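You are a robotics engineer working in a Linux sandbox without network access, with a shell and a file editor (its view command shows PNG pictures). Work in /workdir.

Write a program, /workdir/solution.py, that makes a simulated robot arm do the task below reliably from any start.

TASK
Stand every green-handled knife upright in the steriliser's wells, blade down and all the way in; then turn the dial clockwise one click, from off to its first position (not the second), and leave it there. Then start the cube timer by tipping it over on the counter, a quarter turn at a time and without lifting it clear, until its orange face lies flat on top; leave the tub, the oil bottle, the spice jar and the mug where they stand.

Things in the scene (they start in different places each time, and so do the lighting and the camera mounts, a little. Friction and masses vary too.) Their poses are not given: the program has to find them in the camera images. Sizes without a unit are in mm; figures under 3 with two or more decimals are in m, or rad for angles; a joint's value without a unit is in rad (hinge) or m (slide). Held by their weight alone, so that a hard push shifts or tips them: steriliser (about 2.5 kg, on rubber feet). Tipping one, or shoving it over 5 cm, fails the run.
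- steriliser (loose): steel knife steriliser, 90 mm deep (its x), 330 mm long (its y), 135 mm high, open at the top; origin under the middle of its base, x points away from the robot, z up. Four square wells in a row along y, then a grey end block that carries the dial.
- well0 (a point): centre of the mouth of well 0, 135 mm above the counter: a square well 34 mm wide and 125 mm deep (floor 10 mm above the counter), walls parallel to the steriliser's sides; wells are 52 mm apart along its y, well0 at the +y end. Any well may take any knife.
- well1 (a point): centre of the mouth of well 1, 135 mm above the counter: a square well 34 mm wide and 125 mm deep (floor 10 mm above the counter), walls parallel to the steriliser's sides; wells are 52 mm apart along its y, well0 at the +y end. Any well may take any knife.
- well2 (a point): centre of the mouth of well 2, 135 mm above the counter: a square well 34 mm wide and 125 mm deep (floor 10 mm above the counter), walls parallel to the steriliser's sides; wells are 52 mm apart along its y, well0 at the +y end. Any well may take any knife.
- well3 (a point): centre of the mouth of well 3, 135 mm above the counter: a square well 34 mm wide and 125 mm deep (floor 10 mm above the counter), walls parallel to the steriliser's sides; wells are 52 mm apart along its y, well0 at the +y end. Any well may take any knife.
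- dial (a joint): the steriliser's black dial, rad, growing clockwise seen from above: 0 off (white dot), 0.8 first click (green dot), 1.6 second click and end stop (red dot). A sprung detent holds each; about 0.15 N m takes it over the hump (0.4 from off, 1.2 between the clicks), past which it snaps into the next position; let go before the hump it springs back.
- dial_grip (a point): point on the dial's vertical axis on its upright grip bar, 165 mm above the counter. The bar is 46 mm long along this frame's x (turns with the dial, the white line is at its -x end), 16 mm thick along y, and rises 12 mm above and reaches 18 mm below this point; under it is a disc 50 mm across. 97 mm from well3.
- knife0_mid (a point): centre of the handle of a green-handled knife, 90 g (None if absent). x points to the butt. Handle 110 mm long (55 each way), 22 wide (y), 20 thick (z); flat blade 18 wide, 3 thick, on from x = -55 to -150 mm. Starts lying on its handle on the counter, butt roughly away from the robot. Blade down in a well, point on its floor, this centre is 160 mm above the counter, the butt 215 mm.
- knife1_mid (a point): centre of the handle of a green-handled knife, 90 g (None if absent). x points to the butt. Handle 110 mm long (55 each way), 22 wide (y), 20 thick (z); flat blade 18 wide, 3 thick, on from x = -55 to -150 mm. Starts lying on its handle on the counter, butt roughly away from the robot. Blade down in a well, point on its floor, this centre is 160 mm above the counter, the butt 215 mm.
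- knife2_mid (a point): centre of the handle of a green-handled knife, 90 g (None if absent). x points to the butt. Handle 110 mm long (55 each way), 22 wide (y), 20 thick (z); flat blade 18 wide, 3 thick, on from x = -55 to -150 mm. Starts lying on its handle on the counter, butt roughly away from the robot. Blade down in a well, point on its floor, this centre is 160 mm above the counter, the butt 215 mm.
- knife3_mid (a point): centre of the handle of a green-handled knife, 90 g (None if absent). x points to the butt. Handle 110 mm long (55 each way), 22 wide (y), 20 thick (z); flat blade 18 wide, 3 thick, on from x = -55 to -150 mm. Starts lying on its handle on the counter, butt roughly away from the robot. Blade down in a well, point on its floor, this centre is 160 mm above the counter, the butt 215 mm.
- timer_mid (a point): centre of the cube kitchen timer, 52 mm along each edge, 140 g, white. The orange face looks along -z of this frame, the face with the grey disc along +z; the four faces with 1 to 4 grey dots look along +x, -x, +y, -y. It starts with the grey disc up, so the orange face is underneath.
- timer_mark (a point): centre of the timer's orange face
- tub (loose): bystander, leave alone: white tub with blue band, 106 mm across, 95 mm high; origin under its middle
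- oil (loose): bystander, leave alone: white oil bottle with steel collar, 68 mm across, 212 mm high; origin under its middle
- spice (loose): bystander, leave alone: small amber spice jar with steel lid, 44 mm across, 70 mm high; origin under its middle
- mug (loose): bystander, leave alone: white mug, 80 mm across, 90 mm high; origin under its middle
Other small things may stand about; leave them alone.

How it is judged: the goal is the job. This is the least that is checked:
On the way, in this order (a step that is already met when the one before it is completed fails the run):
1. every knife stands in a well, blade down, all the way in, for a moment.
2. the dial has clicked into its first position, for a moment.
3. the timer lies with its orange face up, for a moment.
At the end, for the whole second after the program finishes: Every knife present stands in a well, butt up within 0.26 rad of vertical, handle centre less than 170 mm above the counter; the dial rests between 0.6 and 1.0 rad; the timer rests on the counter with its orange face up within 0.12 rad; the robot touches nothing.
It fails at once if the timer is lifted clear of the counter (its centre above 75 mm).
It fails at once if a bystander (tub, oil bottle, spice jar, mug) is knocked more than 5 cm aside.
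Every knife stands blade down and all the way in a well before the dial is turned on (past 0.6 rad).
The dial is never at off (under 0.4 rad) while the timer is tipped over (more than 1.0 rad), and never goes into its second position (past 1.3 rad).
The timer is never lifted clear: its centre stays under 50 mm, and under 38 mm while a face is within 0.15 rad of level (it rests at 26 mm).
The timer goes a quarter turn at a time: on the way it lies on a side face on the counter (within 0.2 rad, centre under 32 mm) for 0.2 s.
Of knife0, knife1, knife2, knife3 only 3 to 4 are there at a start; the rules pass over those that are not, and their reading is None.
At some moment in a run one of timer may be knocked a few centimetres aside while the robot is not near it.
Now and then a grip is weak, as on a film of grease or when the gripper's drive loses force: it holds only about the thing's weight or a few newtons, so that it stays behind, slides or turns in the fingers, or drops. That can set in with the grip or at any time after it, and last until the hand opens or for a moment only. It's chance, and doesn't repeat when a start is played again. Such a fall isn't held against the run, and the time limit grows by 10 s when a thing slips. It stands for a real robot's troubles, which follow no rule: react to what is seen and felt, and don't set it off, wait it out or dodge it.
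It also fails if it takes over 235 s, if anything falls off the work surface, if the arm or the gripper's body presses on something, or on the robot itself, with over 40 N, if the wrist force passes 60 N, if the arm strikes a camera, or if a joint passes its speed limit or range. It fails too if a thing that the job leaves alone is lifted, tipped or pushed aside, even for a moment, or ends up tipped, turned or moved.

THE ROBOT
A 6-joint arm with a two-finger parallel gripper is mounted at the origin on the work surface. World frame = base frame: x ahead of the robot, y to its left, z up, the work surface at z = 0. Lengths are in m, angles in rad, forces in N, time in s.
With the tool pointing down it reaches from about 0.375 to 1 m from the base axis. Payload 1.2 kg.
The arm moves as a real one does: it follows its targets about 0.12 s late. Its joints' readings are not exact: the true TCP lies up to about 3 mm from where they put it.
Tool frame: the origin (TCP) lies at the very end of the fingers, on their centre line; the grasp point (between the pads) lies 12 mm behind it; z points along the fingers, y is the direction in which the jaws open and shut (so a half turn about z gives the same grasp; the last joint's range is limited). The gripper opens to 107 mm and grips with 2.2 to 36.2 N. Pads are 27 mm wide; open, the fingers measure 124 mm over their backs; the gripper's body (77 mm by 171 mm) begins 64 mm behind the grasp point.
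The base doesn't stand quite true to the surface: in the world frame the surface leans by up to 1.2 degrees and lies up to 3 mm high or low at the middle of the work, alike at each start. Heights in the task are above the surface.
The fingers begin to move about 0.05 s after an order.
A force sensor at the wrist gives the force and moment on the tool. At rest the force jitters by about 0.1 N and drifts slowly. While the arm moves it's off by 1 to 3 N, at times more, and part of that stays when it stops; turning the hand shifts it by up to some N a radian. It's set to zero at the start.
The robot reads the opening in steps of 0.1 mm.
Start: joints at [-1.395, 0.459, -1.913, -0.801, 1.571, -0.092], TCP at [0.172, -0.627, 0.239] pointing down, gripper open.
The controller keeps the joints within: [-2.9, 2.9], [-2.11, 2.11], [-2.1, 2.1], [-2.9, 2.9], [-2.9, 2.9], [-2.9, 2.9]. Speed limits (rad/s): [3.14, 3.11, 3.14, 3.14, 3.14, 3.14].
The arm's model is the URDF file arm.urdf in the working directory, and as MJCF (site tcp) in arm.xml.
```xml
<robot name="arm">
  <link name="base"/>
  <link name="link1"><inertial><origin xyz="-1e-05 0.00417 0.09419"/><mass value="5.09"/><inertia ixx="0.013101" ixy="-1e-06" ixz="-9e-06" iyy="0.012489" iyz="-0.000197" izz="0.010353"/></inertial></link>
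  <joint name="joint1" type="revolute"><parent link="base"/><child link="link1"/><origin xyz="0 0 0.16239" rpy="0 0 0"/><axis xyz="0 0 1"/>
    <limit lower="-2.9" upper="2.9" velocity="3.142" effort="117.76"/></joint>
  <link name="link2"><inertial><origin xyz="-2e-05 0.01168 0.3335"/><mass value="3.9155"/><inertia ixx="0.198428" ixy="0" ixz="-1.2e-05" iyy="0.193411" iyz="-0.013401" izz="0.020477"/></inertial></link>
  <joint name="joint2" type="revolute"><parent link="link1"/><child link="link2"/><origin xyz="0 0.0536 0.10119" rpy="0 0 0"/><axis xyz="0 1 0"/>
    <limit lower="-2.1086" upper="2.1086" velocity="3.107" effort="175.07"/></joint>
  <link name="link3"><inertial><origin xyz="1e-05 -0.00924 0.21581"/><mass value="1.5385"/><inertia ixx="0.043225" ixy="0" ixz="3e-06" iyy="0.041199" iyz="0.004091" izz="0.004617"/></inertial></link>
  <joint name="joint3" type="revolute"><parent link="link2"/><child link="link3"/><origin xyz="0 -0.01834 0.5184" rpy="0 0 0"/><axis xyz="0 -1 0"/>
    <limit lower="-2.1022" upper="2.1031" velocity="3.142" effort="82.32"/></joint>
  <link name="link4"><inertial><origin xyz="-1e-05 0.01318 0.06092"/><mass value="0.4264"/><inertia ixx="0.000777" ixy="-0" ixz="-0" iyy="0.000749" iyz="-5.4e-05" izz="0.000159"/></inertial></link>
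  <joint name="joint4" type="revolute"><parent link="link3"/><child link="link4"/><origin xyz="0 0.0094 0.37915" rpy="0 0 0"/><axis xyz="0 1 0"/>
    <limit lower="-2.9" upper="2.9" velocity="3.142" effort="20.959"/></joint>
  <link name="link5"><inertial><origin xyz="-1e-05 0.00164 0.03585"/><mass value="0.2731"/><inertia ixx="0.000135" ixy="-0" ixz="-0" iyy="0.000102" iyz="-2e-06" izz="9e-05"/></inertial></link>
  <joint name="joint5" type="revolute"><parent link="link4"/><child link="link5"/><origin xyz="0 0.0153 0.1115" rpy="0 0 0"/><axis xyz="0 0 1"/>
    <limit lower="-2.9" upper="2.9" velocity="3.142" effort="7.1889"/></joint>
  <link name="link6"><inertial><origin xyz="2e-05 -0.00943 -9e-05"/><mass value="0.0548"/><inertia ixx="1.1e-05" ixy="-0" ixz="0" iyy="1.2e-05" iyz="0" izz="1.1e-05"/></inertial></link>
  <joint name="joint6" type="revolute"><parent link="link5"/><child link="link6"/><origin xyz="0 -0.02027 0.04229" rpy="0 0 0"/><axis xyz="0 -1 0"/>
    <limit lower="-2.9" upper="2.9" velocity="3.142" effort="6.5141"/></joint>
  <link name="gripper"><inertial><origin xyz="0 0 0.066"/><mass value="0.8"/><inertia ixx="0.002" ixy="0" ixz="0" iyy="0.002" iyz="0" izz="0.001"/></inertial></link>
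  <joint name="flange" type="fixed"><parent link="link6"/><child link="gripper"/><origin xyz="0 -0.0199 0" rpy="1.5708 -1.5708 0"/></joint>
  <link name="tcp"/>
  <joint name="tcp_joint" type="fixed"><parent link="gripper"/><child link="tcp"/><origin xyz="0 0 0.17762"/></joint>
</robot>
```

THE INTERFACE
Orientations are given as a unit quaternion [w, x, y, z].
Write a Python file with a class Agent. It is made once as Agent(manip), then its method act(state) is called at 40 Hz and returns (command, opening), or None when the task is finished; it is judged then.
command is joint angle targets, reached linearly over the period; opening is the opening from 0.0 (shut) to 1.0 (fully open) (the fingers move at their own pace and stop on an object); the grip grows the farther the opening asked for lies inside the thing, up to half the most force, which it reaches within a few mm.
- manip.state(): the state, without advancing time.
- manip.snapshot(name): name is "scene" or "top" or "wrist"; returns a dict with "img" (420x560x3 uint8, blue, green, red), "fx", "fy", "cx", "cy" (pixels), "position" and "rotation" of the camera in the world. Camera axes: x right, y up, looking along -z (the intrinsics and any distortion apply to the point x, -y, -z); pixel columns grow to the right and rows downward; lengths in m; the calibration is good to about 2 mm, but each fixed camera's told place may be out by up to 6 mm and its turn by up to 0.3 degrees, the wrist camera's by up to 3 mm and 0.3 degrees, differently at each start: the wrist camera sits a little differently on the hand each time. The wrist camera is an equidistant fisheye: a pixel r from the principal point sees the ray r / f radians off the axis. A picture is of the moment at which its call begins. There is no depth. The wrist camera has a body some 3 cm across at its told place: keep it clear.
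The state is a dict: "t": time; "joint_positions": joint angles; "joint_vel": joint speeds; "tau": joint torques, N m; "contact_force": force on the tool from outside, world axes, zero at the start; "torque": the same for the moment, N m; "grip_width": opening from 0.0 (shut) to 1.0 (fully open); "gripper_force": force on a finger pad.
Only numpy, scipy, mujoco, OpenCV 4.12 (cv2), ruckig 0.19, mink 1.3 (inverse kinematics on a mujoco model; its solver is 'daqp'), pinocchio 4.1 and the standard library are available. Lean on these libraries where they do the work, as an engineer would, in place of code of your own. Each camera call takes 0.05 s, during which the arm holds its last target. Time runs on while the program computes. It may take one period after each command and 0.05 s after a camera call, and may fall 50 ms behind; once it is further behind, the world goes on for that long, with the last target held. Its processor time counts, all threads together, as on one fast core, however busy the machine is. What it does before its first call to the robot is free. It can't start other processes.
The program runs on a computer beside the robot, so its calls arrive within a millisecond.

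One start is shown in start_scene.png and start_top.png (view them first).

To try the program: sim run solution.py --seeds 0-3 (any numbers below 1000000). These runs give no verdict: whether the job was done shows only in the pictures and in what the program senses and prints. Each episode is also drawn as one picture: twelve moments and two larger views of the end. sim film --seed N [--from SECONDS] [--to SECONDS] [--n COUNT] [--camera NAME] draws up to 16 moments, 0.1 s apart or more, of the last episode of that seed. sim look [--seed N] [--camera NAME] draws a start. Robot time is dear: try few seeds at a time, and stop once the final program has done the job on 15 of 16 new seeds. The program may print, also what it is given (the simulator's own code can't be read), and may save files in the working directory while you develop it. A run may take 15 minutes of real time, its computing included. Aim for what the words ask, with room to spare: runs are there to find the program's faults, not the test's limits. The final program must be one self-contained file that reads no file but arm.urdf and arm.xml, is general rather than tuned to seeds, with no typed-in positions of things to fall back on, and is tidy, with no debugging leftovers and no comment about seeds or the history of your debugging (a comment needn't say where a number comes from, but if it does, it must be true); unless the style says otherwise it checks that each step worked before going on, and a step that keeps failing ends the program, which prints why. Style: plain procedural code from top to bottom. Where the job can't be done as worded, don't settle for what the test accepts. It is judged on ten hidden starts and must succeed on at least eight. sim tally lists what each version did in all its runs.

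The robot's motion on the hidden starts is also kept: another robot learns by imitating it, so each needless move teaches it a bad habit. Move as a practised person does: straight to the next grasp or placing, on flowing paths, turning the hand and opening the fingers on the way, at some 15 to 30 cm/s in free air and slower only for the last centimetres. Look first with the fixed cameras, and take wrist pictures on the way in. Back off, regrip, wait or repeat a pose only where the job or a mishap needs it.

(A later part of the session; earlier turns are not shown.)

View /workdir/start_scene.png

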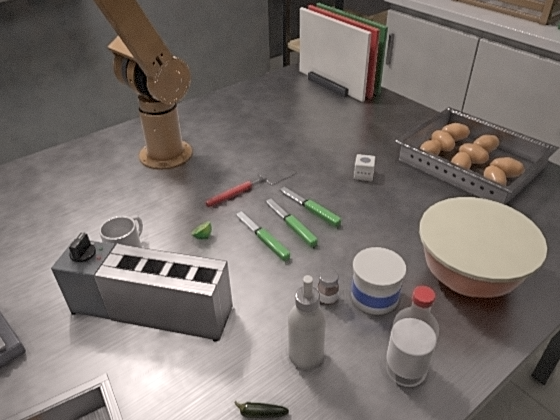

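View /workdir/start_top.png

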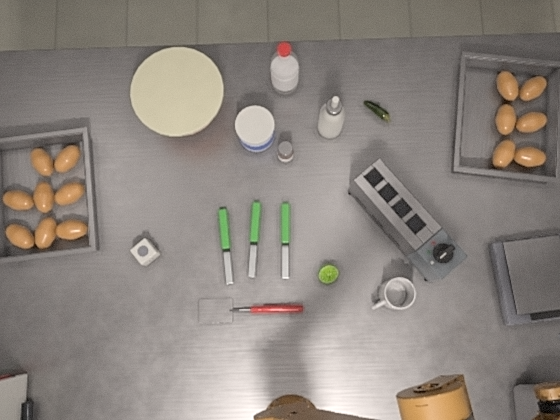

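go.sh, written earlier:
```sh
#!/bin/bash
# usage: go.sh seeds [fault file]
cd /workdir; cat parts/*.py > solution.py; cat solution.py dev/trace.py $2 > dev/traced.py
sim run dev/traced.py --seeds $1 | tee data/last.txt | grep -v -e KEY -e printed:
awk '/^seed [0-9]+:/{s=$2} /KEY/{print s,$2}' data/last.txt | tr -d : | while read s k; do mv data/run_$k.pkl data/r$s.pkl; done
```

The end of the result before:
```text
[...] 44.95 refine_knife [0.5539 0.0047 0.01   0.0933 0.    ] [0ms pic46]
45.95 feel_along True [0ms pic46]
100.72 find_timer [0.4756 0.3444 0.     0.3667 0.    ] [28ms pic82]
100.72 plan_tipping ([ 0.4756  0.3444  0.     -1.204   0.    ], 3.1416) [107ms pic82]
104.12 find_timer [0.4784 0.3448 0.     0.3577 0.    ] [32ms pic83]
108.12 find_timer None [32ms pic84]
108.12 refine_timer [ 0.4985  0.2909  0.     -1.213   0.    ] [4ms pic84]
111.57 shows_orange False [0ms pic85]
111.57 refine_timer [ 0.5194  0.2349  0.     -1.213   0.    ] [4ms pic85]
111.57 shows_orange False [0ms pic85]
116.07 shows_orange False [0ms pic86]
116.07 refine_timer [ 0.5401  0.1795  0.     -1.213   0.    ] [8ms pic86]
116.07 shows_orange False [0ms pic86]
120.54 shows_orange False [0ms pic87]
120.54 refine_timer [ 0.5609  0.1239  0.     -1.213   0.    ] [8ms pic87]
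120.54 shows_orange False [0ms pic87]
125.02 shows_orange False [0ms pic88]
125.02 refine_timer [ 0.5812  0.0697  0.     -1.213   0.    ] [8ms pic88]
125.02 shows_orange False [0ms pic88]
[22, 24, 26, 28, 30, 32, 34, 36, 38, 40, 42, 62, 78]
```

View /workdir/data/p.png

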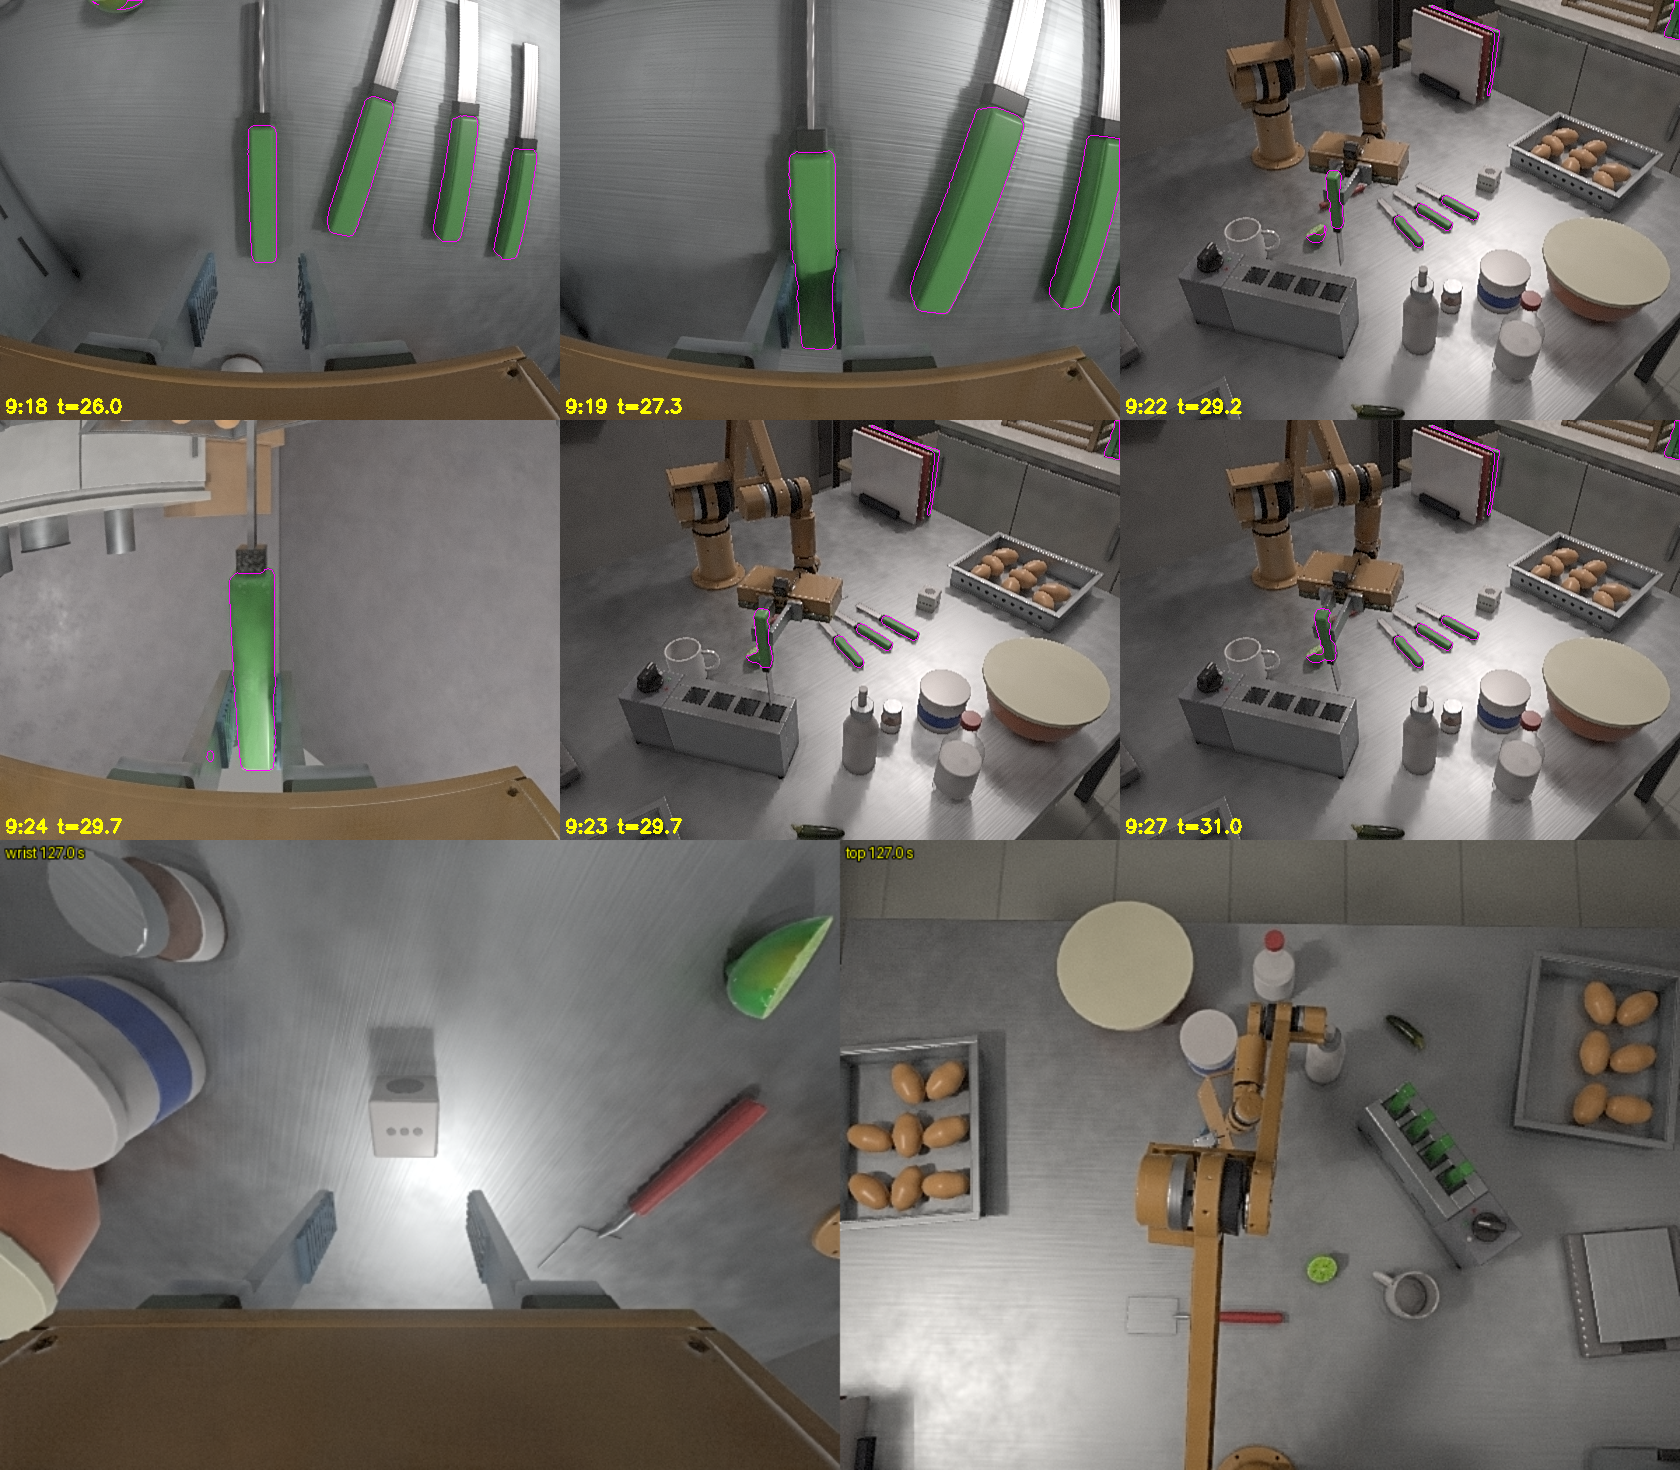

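```bash
cd /workdir && wc -l parts/* && cat parts/a_head.py parts/b_vision.py
```

```bash
cd /workdir && cat parts/c_plan.py parts/d_motion.py
```

```bash
cd /workdir && cat parts/e_job.py; cat dev/go.sh dev/trace.py dev/f_drop.py dev/pics.py dev/ed.py
```

```text
  151 parts/a_head.py
  457 parts/b_vision.py
  181 parts/c_plan.py
  149 parts/d_motion.py
  410 parts/e_job.py
 1348 total
"""Stand the knives in the steriliser, turn its dial one click, tip the timer over twice.

Poses are 4x4 matrices in the counter's frame (z = 0 on the counter); units are m, rad, N, s.
Whatever moves the robot is a generator that yields one command per control period.
The job itself is do_job(), at the end of the file.
"""
from collections import deque
from itertools import combinations, product
from types import SimpleNamespace

import cv2
import mujoco
import numpy as np
from scipy.optimize import least_squares, linear_sum_assignment
from scipy.spatial.transform import Rotation

cv2.setNumThreads(1)


robot = SimpleNamespace()  # the arm's latest state and the commands on their way to it
known = SimpleNamespace()  # what has been found out about the things on the counter


class Failure(Exception):
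    """A step cannot be done, which ends the program; the message says why."""


class Mishap(Exception):
    """A try at a knife went wrong and may be made again."""


# ---------------------------------------------------------------- poses

X, Y, Z = np.eye(3)


def pose(position=(0, 0, 0), rotation=np.eye(3)):
    frame = np.eye(4)
    frame[:3, :3], frame[:3, 3] = rotation, position
    return frame


def turn(rotation_vector):
    return pose(rotation=cv2.Rodrigues(np.array(rotation_vector, float))[0])


def level_pose(position, yaw):
    return pose(position) @ turn(yaw * Z)


def heading(vector):
    return np.arctan2(vector[1], vector[0])


def unit(vectors):
    return vectors / (np.linalg.norm(vectors, axis=-1, keepdims=True) + 1e-12)


def wrap(angle):
    return (angle + np.pi) % (2 * np.pi) - np.pi


def transform(frame, points):
    return np.asarray(points) @ frame[:3, :3].T + frame[:3, 3]


def rectangle(x_from, x_to, y_from, y_to):
    return np.array([(x_to, y_to, 0), (x_from, y_to, 0), (x_from, y_from, 0), (x_to, y_from, 0)])


def circle(radius, count, height=0.0):
    angles = np.arange(count) * 2 * np.pi / count
    return np.c_[radius * np.cos(angles), radius * np.sin(angles), np.full(count, height)]


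# ---------------------------------------------------------------- sizes of things

# The steriliser's frame here lies on the counter under the middle of the row of wells.
WELL_Y = (0.078, 0.026, -0.026, -0.078)
MOUTH_Z, WELL_RIM_HALF = 0.135, 0.020
DIAL_Y, DIAL_TOP, DIAL_GRIP_Z, DIAL_BAR, DIAL_CLICK = -0.175, 0.177, 0.167, 0.016, 0.8
STERILISER_BOX = rectangle(-0.045, 0.045, -0.22, 0.11)

# A knife's frame lies at the centre of its handle, x towards the butt.
BUTT_X, SHOULDER_X, BOLSTER_X, POINT_X = 0.055, -0.055, -0.065, -0.150
HANDLE_WIDTH, HANDLE_THICK, BLADE_WIDTH = 0.022, 0.020, 0.018
SEATED_Z = 0.160

CUBE_HALF = 0.026
OIL_PARTS = ((0.034, 0.01, 0.13), (0.020, 0.155, 0.175), (0.008, 0.18, 0.212))  # radius, from, to


# ---------------------------------------------------------------- kinematics

MODEL = mujoco.MjModel.from_xml_path("arm.xml")
DATA = mujoco.MjData(MODEL)
# How the base stands on the counter, measured by touching the counter with the fingertips.
BASE = turn(-0.0198 * X) @ pose(-0.0024 * Z)
BASE_INVERSE = np.linalg.inv(BASE)
JOINT_RANGE = np.array([2.9, 2.1, 2.1, 2.9, 2.9, 2.9])
FULL_OPENING, PAD_DEPTH, PAD_HALF = 0.107, 0.012, 0.0135

LINKS = MODEL.body_pos[1:]
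SHOULDER_HEIGHT, UPPER_ARM, FOREARM = LINKS[0, 2] + LINKS[1, 2], LINKS[2, 2], LINKS[3, 2]
SIDE_OFFSET, WRIST_LINK = LINKS[1:5, 1].sum(), LINKS[4, 2] + LINKS[5, 2]
TOOL_LENGTH = MODEL.site("tcp").pos[2] - LINKS[5, 1] - LINKS[6, 1]
FLANGE = Rotation.from_quat(MODEL.body("gripper").quat, scalar_first=True).as_matrix()


def tool_pose(joints):
    DATA.qpos[:] = joints
    mujoco.mj_kinematics(MODEL, DATA)
    return BASE @ pose(DATA.site_xpos[0], DATA.site_xmat[0].reshape(3, 3))


def solve_joints(tool, margin=0.02):
    """Joint angles for a tool pose, or None if it is out of reach.

    The closed form pins the branch: elbow up and wrist folded under (joint 5 negative).
    On the branch the arm starts on, the elbow cannot bend enough for work this near the base.
    """
    tool = BASE_INVERSE @ tool
    wrist = tool[:3, 3] - TOOL_LENGTH * tool[:3, 2]
    out = np.sqrt(max(wrist[0] ** 2 + wrist[1] ** 2 - SIDE_OFFSET ** 2, 0))
    swing = heading(wrist) - np.arctan2(SIDE_OFFSET, out)
    rest = turn(-swing * Z)[:3, :3] @ tool[:3, :3] @ FLANGE.T
    pitch, bend, spin = Rotation.from_matrix(rest).as_euler("YZY") + (np.pi, 0, np.pi)
    out -= WRIST_LINK * np.sin(pitch)
    up = wrist[2] - SHOULDER_HEIGHT - WRIST_LINK * np.cos(pitch)
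    stretch = (out ** 2 + up ** 2 - UPPER_ARM ** 2 - FOREARM ** 2) / (2 * UPPER_ARM * FOREARM)
    if abs(stretch) > 1 - margin:
        return None
    elbow = np.arccos(stretch)
    shoulder = np.arctan2(out, up) - np.arctan2(FOREARM * np.sin(elbow), UPPER_ARM + FOREARM * stretch)
    joints = wrap(np.array([swing, shoulder, -elbow, pitch - shoulder - elbow, -bend, -spin]))
    return joints if np.all(np.abs(joints) < JOINT_RANGE - margin) else None


def within_reach(tool):
    """A via pose, pitched about the jaws' axis by as little as the arm needs to get there."""
    for angle in sorted(np.arange(-10, 11) * 0.07, key=abs):
        if solve_joints(tool @ turn(angle * Y), margin=0.05) is not None:
            return tool @ turn(angle * Y)
    return tool


def grasp_frame(point, lean):
    """Tool pose that holds `point` from above with the jaws along y, fingers leaning towards +x."""
    return pose(point) @ turn((np.pi - lean) * Y) @ pose(PAD_DEPTH * Z)


# ---------------------------------------------------------------- cameras

def make_view(shot, camera):
    axes = Rotation.from_quat(shot["rotation"], scalar_first=True).as_matrix() * (1, -1, -1)
    frame = BASE @ pose(shot["position"], axes)
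    colour = cv2.GaussianBlur(shot["img"].astype(np.float32), (0, 0), 0.7)
    some = colour[::10, ::10].reshape(-1, 3) + 1
    tints = some / some[:, 1:2]
    greys = tints[np.abs(tints - 1).max(1) < 0.25]
    colour = cv2.transform(colour, np.diag(1 / np.median(greys, axis=0)))  # white balance on the steel
    return SimpleNamespace(
        colour=colour, light=np.log(cv2.cvtColor(colour, cv2.COLOR_BGR2GRAY) + 10),
        position=frame[:3, 3], axes=frame[:3, :3], camera=camera, fisheye=camera == "wrist",
        focal=np.array([shot["fx"], shot["fy"]]), centre=np.array([shot["cx"], shot["cy"]]))


def project(view, points):
    x, y, z = view.axes.T @ (points - view.position).reshape(-1, 3).T
    radius = np.sqrt(x * x + y * y) + 1e-9
    scale = np.arctan2(radius, z) / radius if view.fisheye else 1 / z
    pixels = np.c_[x * scale, y * scale] * view.focal + view.centre
    return pixels.reshape(*points.shape[:-1], 2)


def sight_lines(view, pixels):
    flat = (pixels - view.centre) / view.focal
    radius = np.linalg.norm(flat, axis=1) + 1e-9
    depth = radius / np.tan(radius) if view.fisheye else np.ones_like(radius)
    return unit(np.c_[flat, depth]) @ view.axes.T


def onto_plane(view, lines, point, normal=Z):
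    return view.position + lines * ((point - view.position) @ normal / (lines @ normal))[:, None]


def sample(image, pixels):
    table = pixels.reshape(len(pixels), -1, 2).astype(np.float32)
    values = cv2.remap(image, table, None, cv2.INTER_LINEAR, borderMode=cv2.BORDER_REPLICATE)
    return values.reshape(pixels.shape[:-1] + image.shape[2:])


def edge_contrast(view, edges, reach):
    """Step in log brightness (right side less left) across each piece of 3D polylines."""
    pixels = project(view, edges)
    middle = (pixels[..., 1:, :] + pixels[..., :-1, :]) / 2
    across = unit(np.diff(pixels, axis=-2))[..., ::-1] * (-reach, reach)
    return sample(view.light, middle + across) - sample(view.light, middle - across)


def place(points, places):
    """Copies of a model's points, one for each row (x, y, z, yaw) of `places`."""
    turns = Rotation.from_rotvec(places[:, 3:] * Z).as_matrix()
    moved = points.reshape(-1, 3) @ turns.transpose(0, 2, 1) + places[:, None, :3]
    return moved.reshape(len(places), *points.shape)


def best_place(score, start, steps, counts):
    """The best (x, y, z, yaw), with its score, on a grid of `counts` steps each way from `start`."""
    offsets = np.meshgrid(*[np.arange(-n, n + 1) * step for step, n in zip(steps, counts)])
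    places = start + np.stack(offsets, -1).reshape(-1, 4)
    scores = score(places)
    return places[scores.argmax()], scores.max()


def polish_place(score, start, steps):
    for shrink in (1, 1, 0.6, 0.6, 0.3, 0.3, 0.15):
        start, value = best_place(score, start, np.multiply(steps, shrink), np.sign(steps))
    return start, value


def square_edges(half, centre, pieces):
    corners = rectangle(-half, half, -half, half) + centre
    return np.linspace(corners, np.roll(corners, -1, 0), pieces + 1, axis=1)


PAD_OUTLINE = np.array([(0.0125, 0.0555, -0.035), (0.0125, 0.0555, -0.0026), (0.0125, 0.0535, -0.0026),
                        (-0.0125, 0.0535, -0.0026), (-0.0125, 0.0535, -0.035)])
PAD_EDGES = np.array([np.linspace(*PAD_OUTLINE[first:first + 2] * (1, side, 1), 13)[::side]
                      for side in (-1, 1) for first in (0, 2, 3)])


def wrist_camera_shift(wrist):
    """The correction to the wrist camera's told place, in its own axes, from the open hand's blue pads."""
    blue, _, red = cv2.split(wrist.colour + 10)
    blueness = SimpleNamespace(**{**vars(wrist), "light": np.log(blue / red)})

    def score(reach):
        return lambda places: np.tanh(
            -edge_contrast(blueness, transform(wrist.tool, place(PAD_EDGES, places)), reach) / 0.15).mean((1, 2))

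    found, _ = best_place(score(3), np.zeros(4), (0.001, 0.001, 0, 0), (5, 5, 0, 0))
    found, quality = polish_place(score(2), found, (0.0005, 0.0005, 0.001, 0))
    return -wrist.axes.T @ wrist.tool[:3, :3] @ found[:3] if quality > 0.3 else np.zeros(3)


# A plan of the counter within the arm's reach: rows along x, columns along y.
CELL = 0.003
PLAN = np.stack(np.meshgrid(np.arange(0.1, 1, CELL), np.arange(-0.7, 0.7, CELL), 0, indexing="ij"), -1)[:, :, 0]


def plan_pixels(points):
    return (points - PLAN[0, 0])[..., 1::-1] / CELL


def plan_disc(centre, radius):
    return np.hypot(PLAN[..., 0] - centre[0], PLAN[..., 1] - centre[1]) < radius


def rectify(view, image, height, region=np.ones(PLAN.shape[:2], bool)):
    """The picture as a plan of the counter, true for whatever is at the given height."""
    pixels = np.zeros((*region.shape, 2), np.float32)
    pixels[region] = project(view, PLAN[region] + height * Z)
    return sample(image, pixels)


def plan_peaks(response, count):
    peaks = response == cv2.dilate(response, np.ones((11, 11)))
    return PLAN[peaks][np.argsort(-response[peaks])[:count]]


def plan_mask(outline):
    blank = np.zeros(PLAN.shape[:2], np.uint8)
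    return cv2.fillConvexPoly(blank, np.int32(plan_pixels(outline).round()), 1) > 0


# ---------------------------------------------------------------- finding the steriliser

WELL_EDGES = np.concatenate([square_edges(WELL_RIM_HALF, (0, y, MOUTH_Z), 4) for y in WELL_Y])


def well_score(view, reach):
    return lambda places: np.tanh(edge_contrast(view, place(WELL_EDGES, places), reach) / 0.4).mean((1, 2))


def find_steriliser(top):
    """Four dark squares in a row, seen from above."""
    light = rectify(top, top.light, MOUTH_Z)
    darkness = cv2.morphologyEx(light, cv2.MORPH_BLACKHAT, np.ones((19, 19)))
    spots = plan_peaks(cv2.GaussianBlur(cv2.erode(darkness, np.ones((5, 5))), (0, 0), 3), 60)
    places = []
    for first, last in product(spots, spots):
        middle, outward = (first + last) / 2, (first - last)[[1, 0, 2]] * (1, -1, 0)
        if abs(np.linalg.norm(outward) - np.ptp(WELL_Y)) < 0.012 and outward @ middle > 0:
            places.append([*middle, heading(outward)])
    if places:
        score = well_score(top, 1.5)
        start = places[score(np.array(places)).argmax()]
        found, quality = polish_place(score, start, (0.002, 0.002, 0, 0.02))
        if quality > 0.5:
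            return level_pose(found[:3], found[3])
    raise Failure("the steriliser is not in the top camera's picture")


def refine_steriliser(wrist, steriliser):
    """The steriliser's pose from close by, or None if the wells are not seen well."""
    found = np.r_[steriliser[:3, 3], heading(steriliser[:, 0])]
    found, _ = best_place(well_score(wrist, 5), found, (0.003, 0.003, 0, 0), (7, 7, 0, 0))
    found, _ = polish_place(well_score(wrist, 3), found, (0.002, 0.002, 0, 0.015))
    found, quality = polish_place(well_score(wrist, 1.5), found, (0.0007, 0.0007, 0.0015, 0.005))
    return level_pose(found[:3], found[3]) if quality > 0.3 else None


def camera_shift(view, steriliser):
    """The correction to a fixed camera's told place that puts the wells where they are known to be."""
    true = np.r_[steriliser[:3, 3], heading(steriliser[:, 0])]
    found, _ = best_place(well_score(view, 2), true, (0.005, 0.005, 0, 0), (6, 6, 0, 0))
    found, _ = polish_place(well_score(view, 1.2), found, (0.002, 0.002, 0, 0))
    return true[:3] - found[:3]


def read_dial(wrist, steriliser):
    """The dial's angle, from the white line on its black bar."""
    strips = np.array([np.linspace((-0.003, y, 0), (-0.021, y, 0), 8) for y in (-0.004, 0, 0.004)])

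    def score(places):
        left, line, right = sample(wrist.light, project(wrist, transform(steriliser, place(strips, places)))).mean(2).T
        return line - np.maximum(left, right)

    found, _ = best_place(score, (0, DIAL_Y, DIAL_TOP, -DIAL_CLICK), (0.0015, 0.0015, 0, 0.05), (3, 3, 0, 20))
    return -found[3]


# ---------------------------------------------------------------- finding the oil bottle

def bottle_score(view, places):
    """High where body, collar and spout show their outlines and the body is plain."""
    feet = places[:, None, :3]
    sideways = unit(np.cross(feet - view.position, Z))
    edges = np.stack([feet + side * radius * sideways + np.linspace(low * Z, high * Z, 4)
                      for radius, low, high in OIL_PARTS for side in (-1, 1)], 1)
    outline = np.abs(np.tanh(edge_contrast(view, edges, 1.2) / 0.15).mean(2)) @ [2, 2, 1, 1, 1, 1] / 8
    body = np.stack([feet + side * sideways + np.linspace(0.01 * Z, 0.1 * Z, 6) for side in (-0.015, 0.015)], 1)
    pattern = np.abs(np.diff(sample(view.light, project(view, body)))).mean((1, 2))
    return outline - 3 * pattern


def find_oil(top, scene, steriliser):
    cells = PLAN.reshape(-1, 3)
    seen = np.all(np.abs(project(scene, cells + 0.1 * Z) - scene.centre) < scene.centre, axis=1)
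    seen &= ~plan_mask(transform(steriliser, 1.2 * STERILISER_BOX)).ravel()
    response = np.zeros(len(cells))
    for chunk in np.array_split(np.flatnonzero(seen)[::2], 40):
        response[chunk] = bottle_score(scene, cells[chunk])

    def score(places):
        return (bottle_score(scene, places) + bottle_score(top, places)) / 2

    matches = [best_place(score, np.r_[spot, 0], (0.002, 0.002, 0, 0), (10, 10, 0, 0))
               for spot in plan_peaks(response.reshape(PLAN.shape[:2]), 16)]
    found, quality = max(matches, key=lambda match: match[1])
    if quality < 0.3:
        raise Failure("the oil bottle cannot be found, so the arm cannot keep clear of it")
    return found[:3]


# ---------------------------------------------------------------- finding the timer

CUBE_TOP_EDGES = square_edges(CUBE_HALF - 0.0005, (0, 0, 2 * CUBE_HALF - 0.0005), 6)
CUBE_FOOT_EDGES = CUBE_TOP_EDGES * (1, 1, 0.02)
CUBE_EDGES = np.concatenate(
    [CUBE_TOP_EDGES, CUBE_FOOT_EDGES, np.linspace(CUBE_FOOT_EDGES[:, 0], CUBE_TOP_EDGES[:, 0], 7, axis=1)])
CUBE_SIDES = np.array([Y, -X, -Y, X])


def cube_score(view, reach):
    def score(places):
        normals = place(CUBE_SIDES, places * (0, 0, 0, 1))
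        facing = np.einsum("nij,nj->ni", normals, view.position - places[:, :3]) > CUBE_HALF
        visible = np.c_[np.ones_like(facing), facing, facing | np.roll(facing, 1, 1)]
        steps = np.tanh(edge_contrast(view, place(CUBE_EDGES, places), reach) / 0.15)
        return (np.abs(steps.mean(2)) * visible).sum(1) / visible.sum(1)
    return score


def disc_contrast(view, region):
    """Plan of how much darker a disc on the timer's top would be than its rim, all the way round."""
    light = rectify(view, view.light, 2 * CUBE_HALF, cv2.dilate(np.uint8(region), np.ones((17, 17))) > 0)

    def seen_at(offset):
        return cv2.warpAffine(light, np.c_[np.eye(2), -offset[1::-1] / CELL], light.shape[::-1])

    steps = [seen_at(0.0205 * way) - seen_at(0.0105 * way) for way in circle(1, 12)]
    return np.maximum(np.min(steps, axis=0), 0) * region


def find_timer(view, region, least=0.13):
    """The timer within a region of the plan if it lies there with its grey disc up, else None."""
    response = disc_contrast(view, region)
    spot = plan_peaks(cv2.GaussianBlur(response ** 2, (0, 0), 1.5), 1)[0]
    score = cube_score(view, 2 if view.fisheye else 1)
    found, _ = best_place(score, np.r_[spot, 0], (0.0015, 0.0015, 0, 0.04), (1, 1, 0, 20))
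    found, edges = polish_place(score, found, (0.0005, 0.0005, 0, 0.015))
    return level_pose(found[:3], found[3]) if response.max() * edges > least else None


def search_timer(top, scene, steriliser):
    """The timer anywhere within reach: where the two fixed cameras together see its disc best."""
    region = plan_disc((0, 0), 0.78) & ~plan_disc((0, 0), 0.35) & (PLAN[..., 0] > 0.15)
    region &= ~plan_mask(transform(steriliser, 1.5 * STERILISER_BOX))
    response = disc_contrast(top, region) + cv2.dilate(disc_contrast(scene, region), np.ones((11, 11)))
    timer = find_timer(top, plan_disc(plan_peaks(response, 1)[0], 0.03), least=0.04)
    if timer is None:
        raise Failure("the timer is not seen within reach")
    return timer


def refine_timer(wrist, cube, steps):
    """The timer by its edges alone, up to `steps` of 3 mm along x from where it is expected."""
    def score(offsets):
        return cube_score(wrist, 3)(np.c_[transform(cube, offsets[:, :3]), offsets[:, 3] + heading(cube[:, 0])])

    found, _ = best_place(score, np.zeros(4), (0.003, 0.002, 0, 0.05), (steps, 2, 0, 1))
    found, _ = polish_place(score, found, (0.0007, 0.0007, 0, 0))
    return cube @ pose(found[0] * X)


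def shows_orange(view, cube):
    """Whether the top of a cube at this pose is orange."""
    points = transform(cube, circle(0.008, 12, 2 * CUBE_HALF))
    blue, green, red = sample(view.colour, project(view, points)).T
    return np.mean((red > 1.15 * green) & (red > 1.6 * blue)) > 0.6


# ---------------------------------------------------------------- finding knives

HANDLE_ROUNDING = 0.005
HANDLE_CORE = np.array(list(product(
    (SHOULDER_X + HANDLE_ROUNDING, BUTT_X - HANDLE_ROUNDING),
    np.array([-1, 1]) * (HANDLE_WIDTH / 2 - HANDLE_ROUNDING),
    np.array([-1, 1]) * (HANDLE_THICK / 2 - HANDLE_ROUNDING))))


def green_mask(view):
    blue, green, red = cv2.split(view.colour)
    excess = green - np.maximum(red, blue)
    least = 0.09 if view.camera == "scene" else 0.18  # glare pales the handles in the scene camera
    return np.uint8((excess > np.clip(least * green, 9, 24)) & (red - blue < 0.8 * excess))


def green_outlines(view, allowed=1):
    """For each patch of handle green among the allowed pixels, the lines of sight to its outline."""
    contours, _ = cv2.findContours(green_mask(view) & allowed, cv2.RETR_EXTERNAL, cv2.CHAIN_APPROX_NONE)
    smallest = 400 if view.fisheye else 40
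    return [sight_lines(view, contour[:, 0]) for contour in contours if cv2.contourArea(contour) > smallest]


def beside_filled_wells(view):
    """The pixels that cannot show a knife which already stands in a well."""
    allowed = np.ones(view.light.shape, np.uint8)
    for well in known.filled:
        box = np.array(list(product((-0.028, 0.028), (-0.028, 0.028), (MOUTH_Z, SEATED_Z + BUTT_X + 0.005))))
        pixels = project(view, transform(known.steriliser, box + WELL_Y[well] * Y))
        cv2.fillConvexPoly(allowed, cv2.convexHull(np.int32(pixels)), 0)
    return allowed


def tangent_planes(lines):
    """Outward normals of planes through the camera that graze an outline all the way round."""
    middle = unit(lines.mean(0))
    flat = lines / (lines @ middle)[:, None] - middle
    long, short, _ = np.linalg.svd(flat, full_matrices=False)[2]
    directions = unit(circle(1, 32)[:, :2] @ [0.4 * long, short])
    return unit(directions - (directions @ flat.T).max(1)[:, None] * middle)


def fit_handle(sightings, guess, free):
    """Fit the handle to (view, outline) pairs; returns the knife's pose and the misfit.

    `free` picks which of the shifts (0-2) and turns (3-5) in the knife's frame may change.
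    """
    planes = [(view.position, tangent_planes(lines)) for view, lines in sightings]

    def moved(values):
        change = np.zeros(6)
        change[list(free)] = values
        return guess @ pose(change[:3]) @ turn(change[3:] / BUTT_X)

    def gaps(values):
        corners = transform(moved(values), HANDLE_CORE)
        return np.concatenate([((corners - eye) @ normals.T).max(0) + HANDLE_ROUNDING for eye, normals in planes])

    fit = least_squares(gaps, np.zeros(len(free)), method="lm", ftol=1e-4, max_nfev=150)
    return moved(fit.x), np.sqrt(np.mean(fit.fun ** 2))


def align_with_edges(view, knife):
    """Swing and shift a knife in the plane of its x and z until its long edges lie on the picture's."""
    side = np.sign(np.prod((view.position - knife[:3, 3]) @ knife[:3, 1:3]))
    corner = np.array([0, HANDLE_WIDTH / 2 - 0.001, side * (0.001 - HANDLE_THICK / 2)])
    stretches = ((0.03, 0.05, corner), (-0.05, -0.02, corner),
                 (-0.105, -0.07, BLADE_WIDTH / 2 * Y), (-0.147, -0.11, BLADE_WIDTH / 2 * Y))
    edges = np.array([np.linspace(start * X, end * X, 6) + sign * offset
                      for start, end, offset in stretches for sign in (-1, 1)])
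    poses = [knife @ pose(shift * Z) @ turn(swing * Y)
             for shift, swing in product(np.arange(-7, 8) * 0.001, np.arange(-15, 16) * 0.01)]
    steps = np.tanh(edge_contrast(view, np.array([transform(option, edges) for option in poses]), 1) / 0.25)
    return poses[np.abs(steps.mean(2)).sum(1).argmax()]


def lying_guess(view, lines, height):
    points = onto_plane(view, lines, height * Z)
    middle = points.mean(0)
    along = np.linalg.svd(points - middle, full_matrices=False)[2][0]
    return level_pose(middle, heading(along * np.sign(along @ middle)))


def without_mirror_image(view, lines):
    """The outline of a handle on the counter, less its reflection in the steriliser's side."""
    x, y, _ = transform(np.linalg.inv(known.steriliser), onto_plane(view, lines, HANDLE_THICK * Z)).T
    near, low, high = STERILISER_BOX[:, 0].min(), STERILISER_BOX[:, 1].min(), STERILISER_BOX[:, 1].max()
    real = (x < near) | (y < low) | (y > high)
    return lines[real] if real.sum() > 10 else lines


def find_knives(top):
    """The knives as they lie at the start, butts away from the robot."""
    fits = [fit_handle([(top, lines)], lying_guess(top, lines, HANDLE_THICK / 2), (0, 1, 5))
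            for lines in green_outlines(top)]
    return [knife for knife, misfit in fits if misfit < 0.006]


def nearest_outline(view, knife):
    """The green outline that lies most nearly where the knife is expected."""
    outlines = green_outlines(view)
    if not outlines:
        raise Mishap("the knife is out of sight")
    corners = unit(transform(knife, HANDLE_CORE) - view.position)
    return max(outlines, key=lambda lines: (corners @ lines.T).max(1).mean())


def refine_knife(wrist, knife):
    lines = nearest_outline(wrist, knife)
    if knife[2, 3] < HANDLE_THICK:
        lines = without_mirror_image(wrist, lines)
    found, misfit = fit_handle([(wrist, lines)], knife, (0, 1, 5))
    if misfit > 0.008 or np.linalg.norm(found[:3, 3] - knife[:3, 3]) > 0.035:
        raise Mishap("the knife is not where it was seen")
    if blade_evidence(wrist, found) + 0.4 < blade_evidence(wrist, found @ turn(np.pi * Z)):
        raise Mishap("the knife lies the other way round")
    return found


def blade_evidence(view, knife):
    """How well a dark bolster and a blade's two edges show at the -x end of this pose."""
    spots = project(view, transform(knife, np.outer(BOLSTER_X + np.array([0.03, 0.008, 0.004, 0, -0.02]), X)))
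    if np.any(np.abs(spots - view.centre) > view.centre):
        return 0.5
    handle, *bolster, blade = sample(view.light, spots)
    sides = np.array([np.linspace((BOLSTER_X, y, 0), (POINT_X, y, 0), 9) for y in (-BLADE_WIDTH / 2, BLADE_WIDTH / 2)])
    left, right = np.tanh(edge_contrast(view, transform(knife, sides), 3 if view.fisheye else 1.5) / 0.2)
    return abs(np.mean(left - right)) / 2 + np.tanh(2 * (min(handle, blade) - min(bolster)))


def find_stray_knives(views):
    """Knives lying any way round: flat on the counter, or propped up if two cameras agree on it."""
    sightings = [(view, lines) for view in views for lines in green_outlines(view, beside_filled_wells(view))]
    fits, explained = [], set()
    for first, second in combinations(range(len(sightings)), 2):
        pair = sightings[first], sightings[second]
        if pair[0][0] is not pair[1][0]:
            knife, misfit = fit_handle(pair, lying_guess(*pair[1], MOUTH_Z / 2), (0, 1, 2, 4, 5))
            if misfit < 0.003 and 0.05 < knife[2, 3] < 0.2:
                knife = level_pose(knife[:3, 3], heading(knife[:, 0])) @ turn(-np.arcsin(knife[2, 0]) * Y)
                fits += [(knife, view) for view, _ in pair]
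                explained |= {first, second}
    for index, (view, lines) in enumerate(sightings):
        lines = without_mirror_image(view, lines)
        knife, misfit = fit_handle([(view, lines)], lying_guess(view, lines, HANDLE_THICK / 2), (0, 1, 5))
        if index not in explained and misfit < (0.002 if view.fisheye else 0.004):
            fits.append((knife, view))
    knives = []
    for knife, _ in fits:
        if all(np.linalg.norm(knife[:3, 3] - other[:3, 3]) > 0.025 for other in knives):
            same = [(fit, view) for fit, view in fits if np.linalg.norm(knife[:3, 3] - fit[:3, 3]) < 0.025]
            vote = sum(fit[:3, 0] @ knife[:3, 0] * (blade_evidence(view, fit) - blade_evidence(view, fit @ turn(np.pi * Z)))
                       for fit, view in same)
            knives.append(knife if vote > 0 else knife @ turn(np.pi * Z))
    return knives


def green_above_well(view, well, heights, half_width):
    """For each height, whether green shows where the near side of a handle in this well would be."""
    across = WELL_Y[well] + np.linspace(-half_width, half_width, 11)
    points = np.array([[(-HANDLE_THICK / 2, y, z) for y in across] for z in heights])
    return sample(green_mask(view), project(view, transform(known.steriliser, points))).any(1)


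def handle_top(wrist, well):
    heights = np.arange(0.18, 0.27, 0.002)
    return np.max(heights * green_above_well(wrist, well, heights, 0.013))


def wells_with_handles(scene):
    heights = np.linspace(0.15, 0.18, 7)
    return {well for well in range(len(WELL_Y)) if green_above_well(scene, well, heights, 0.01).all()}
```

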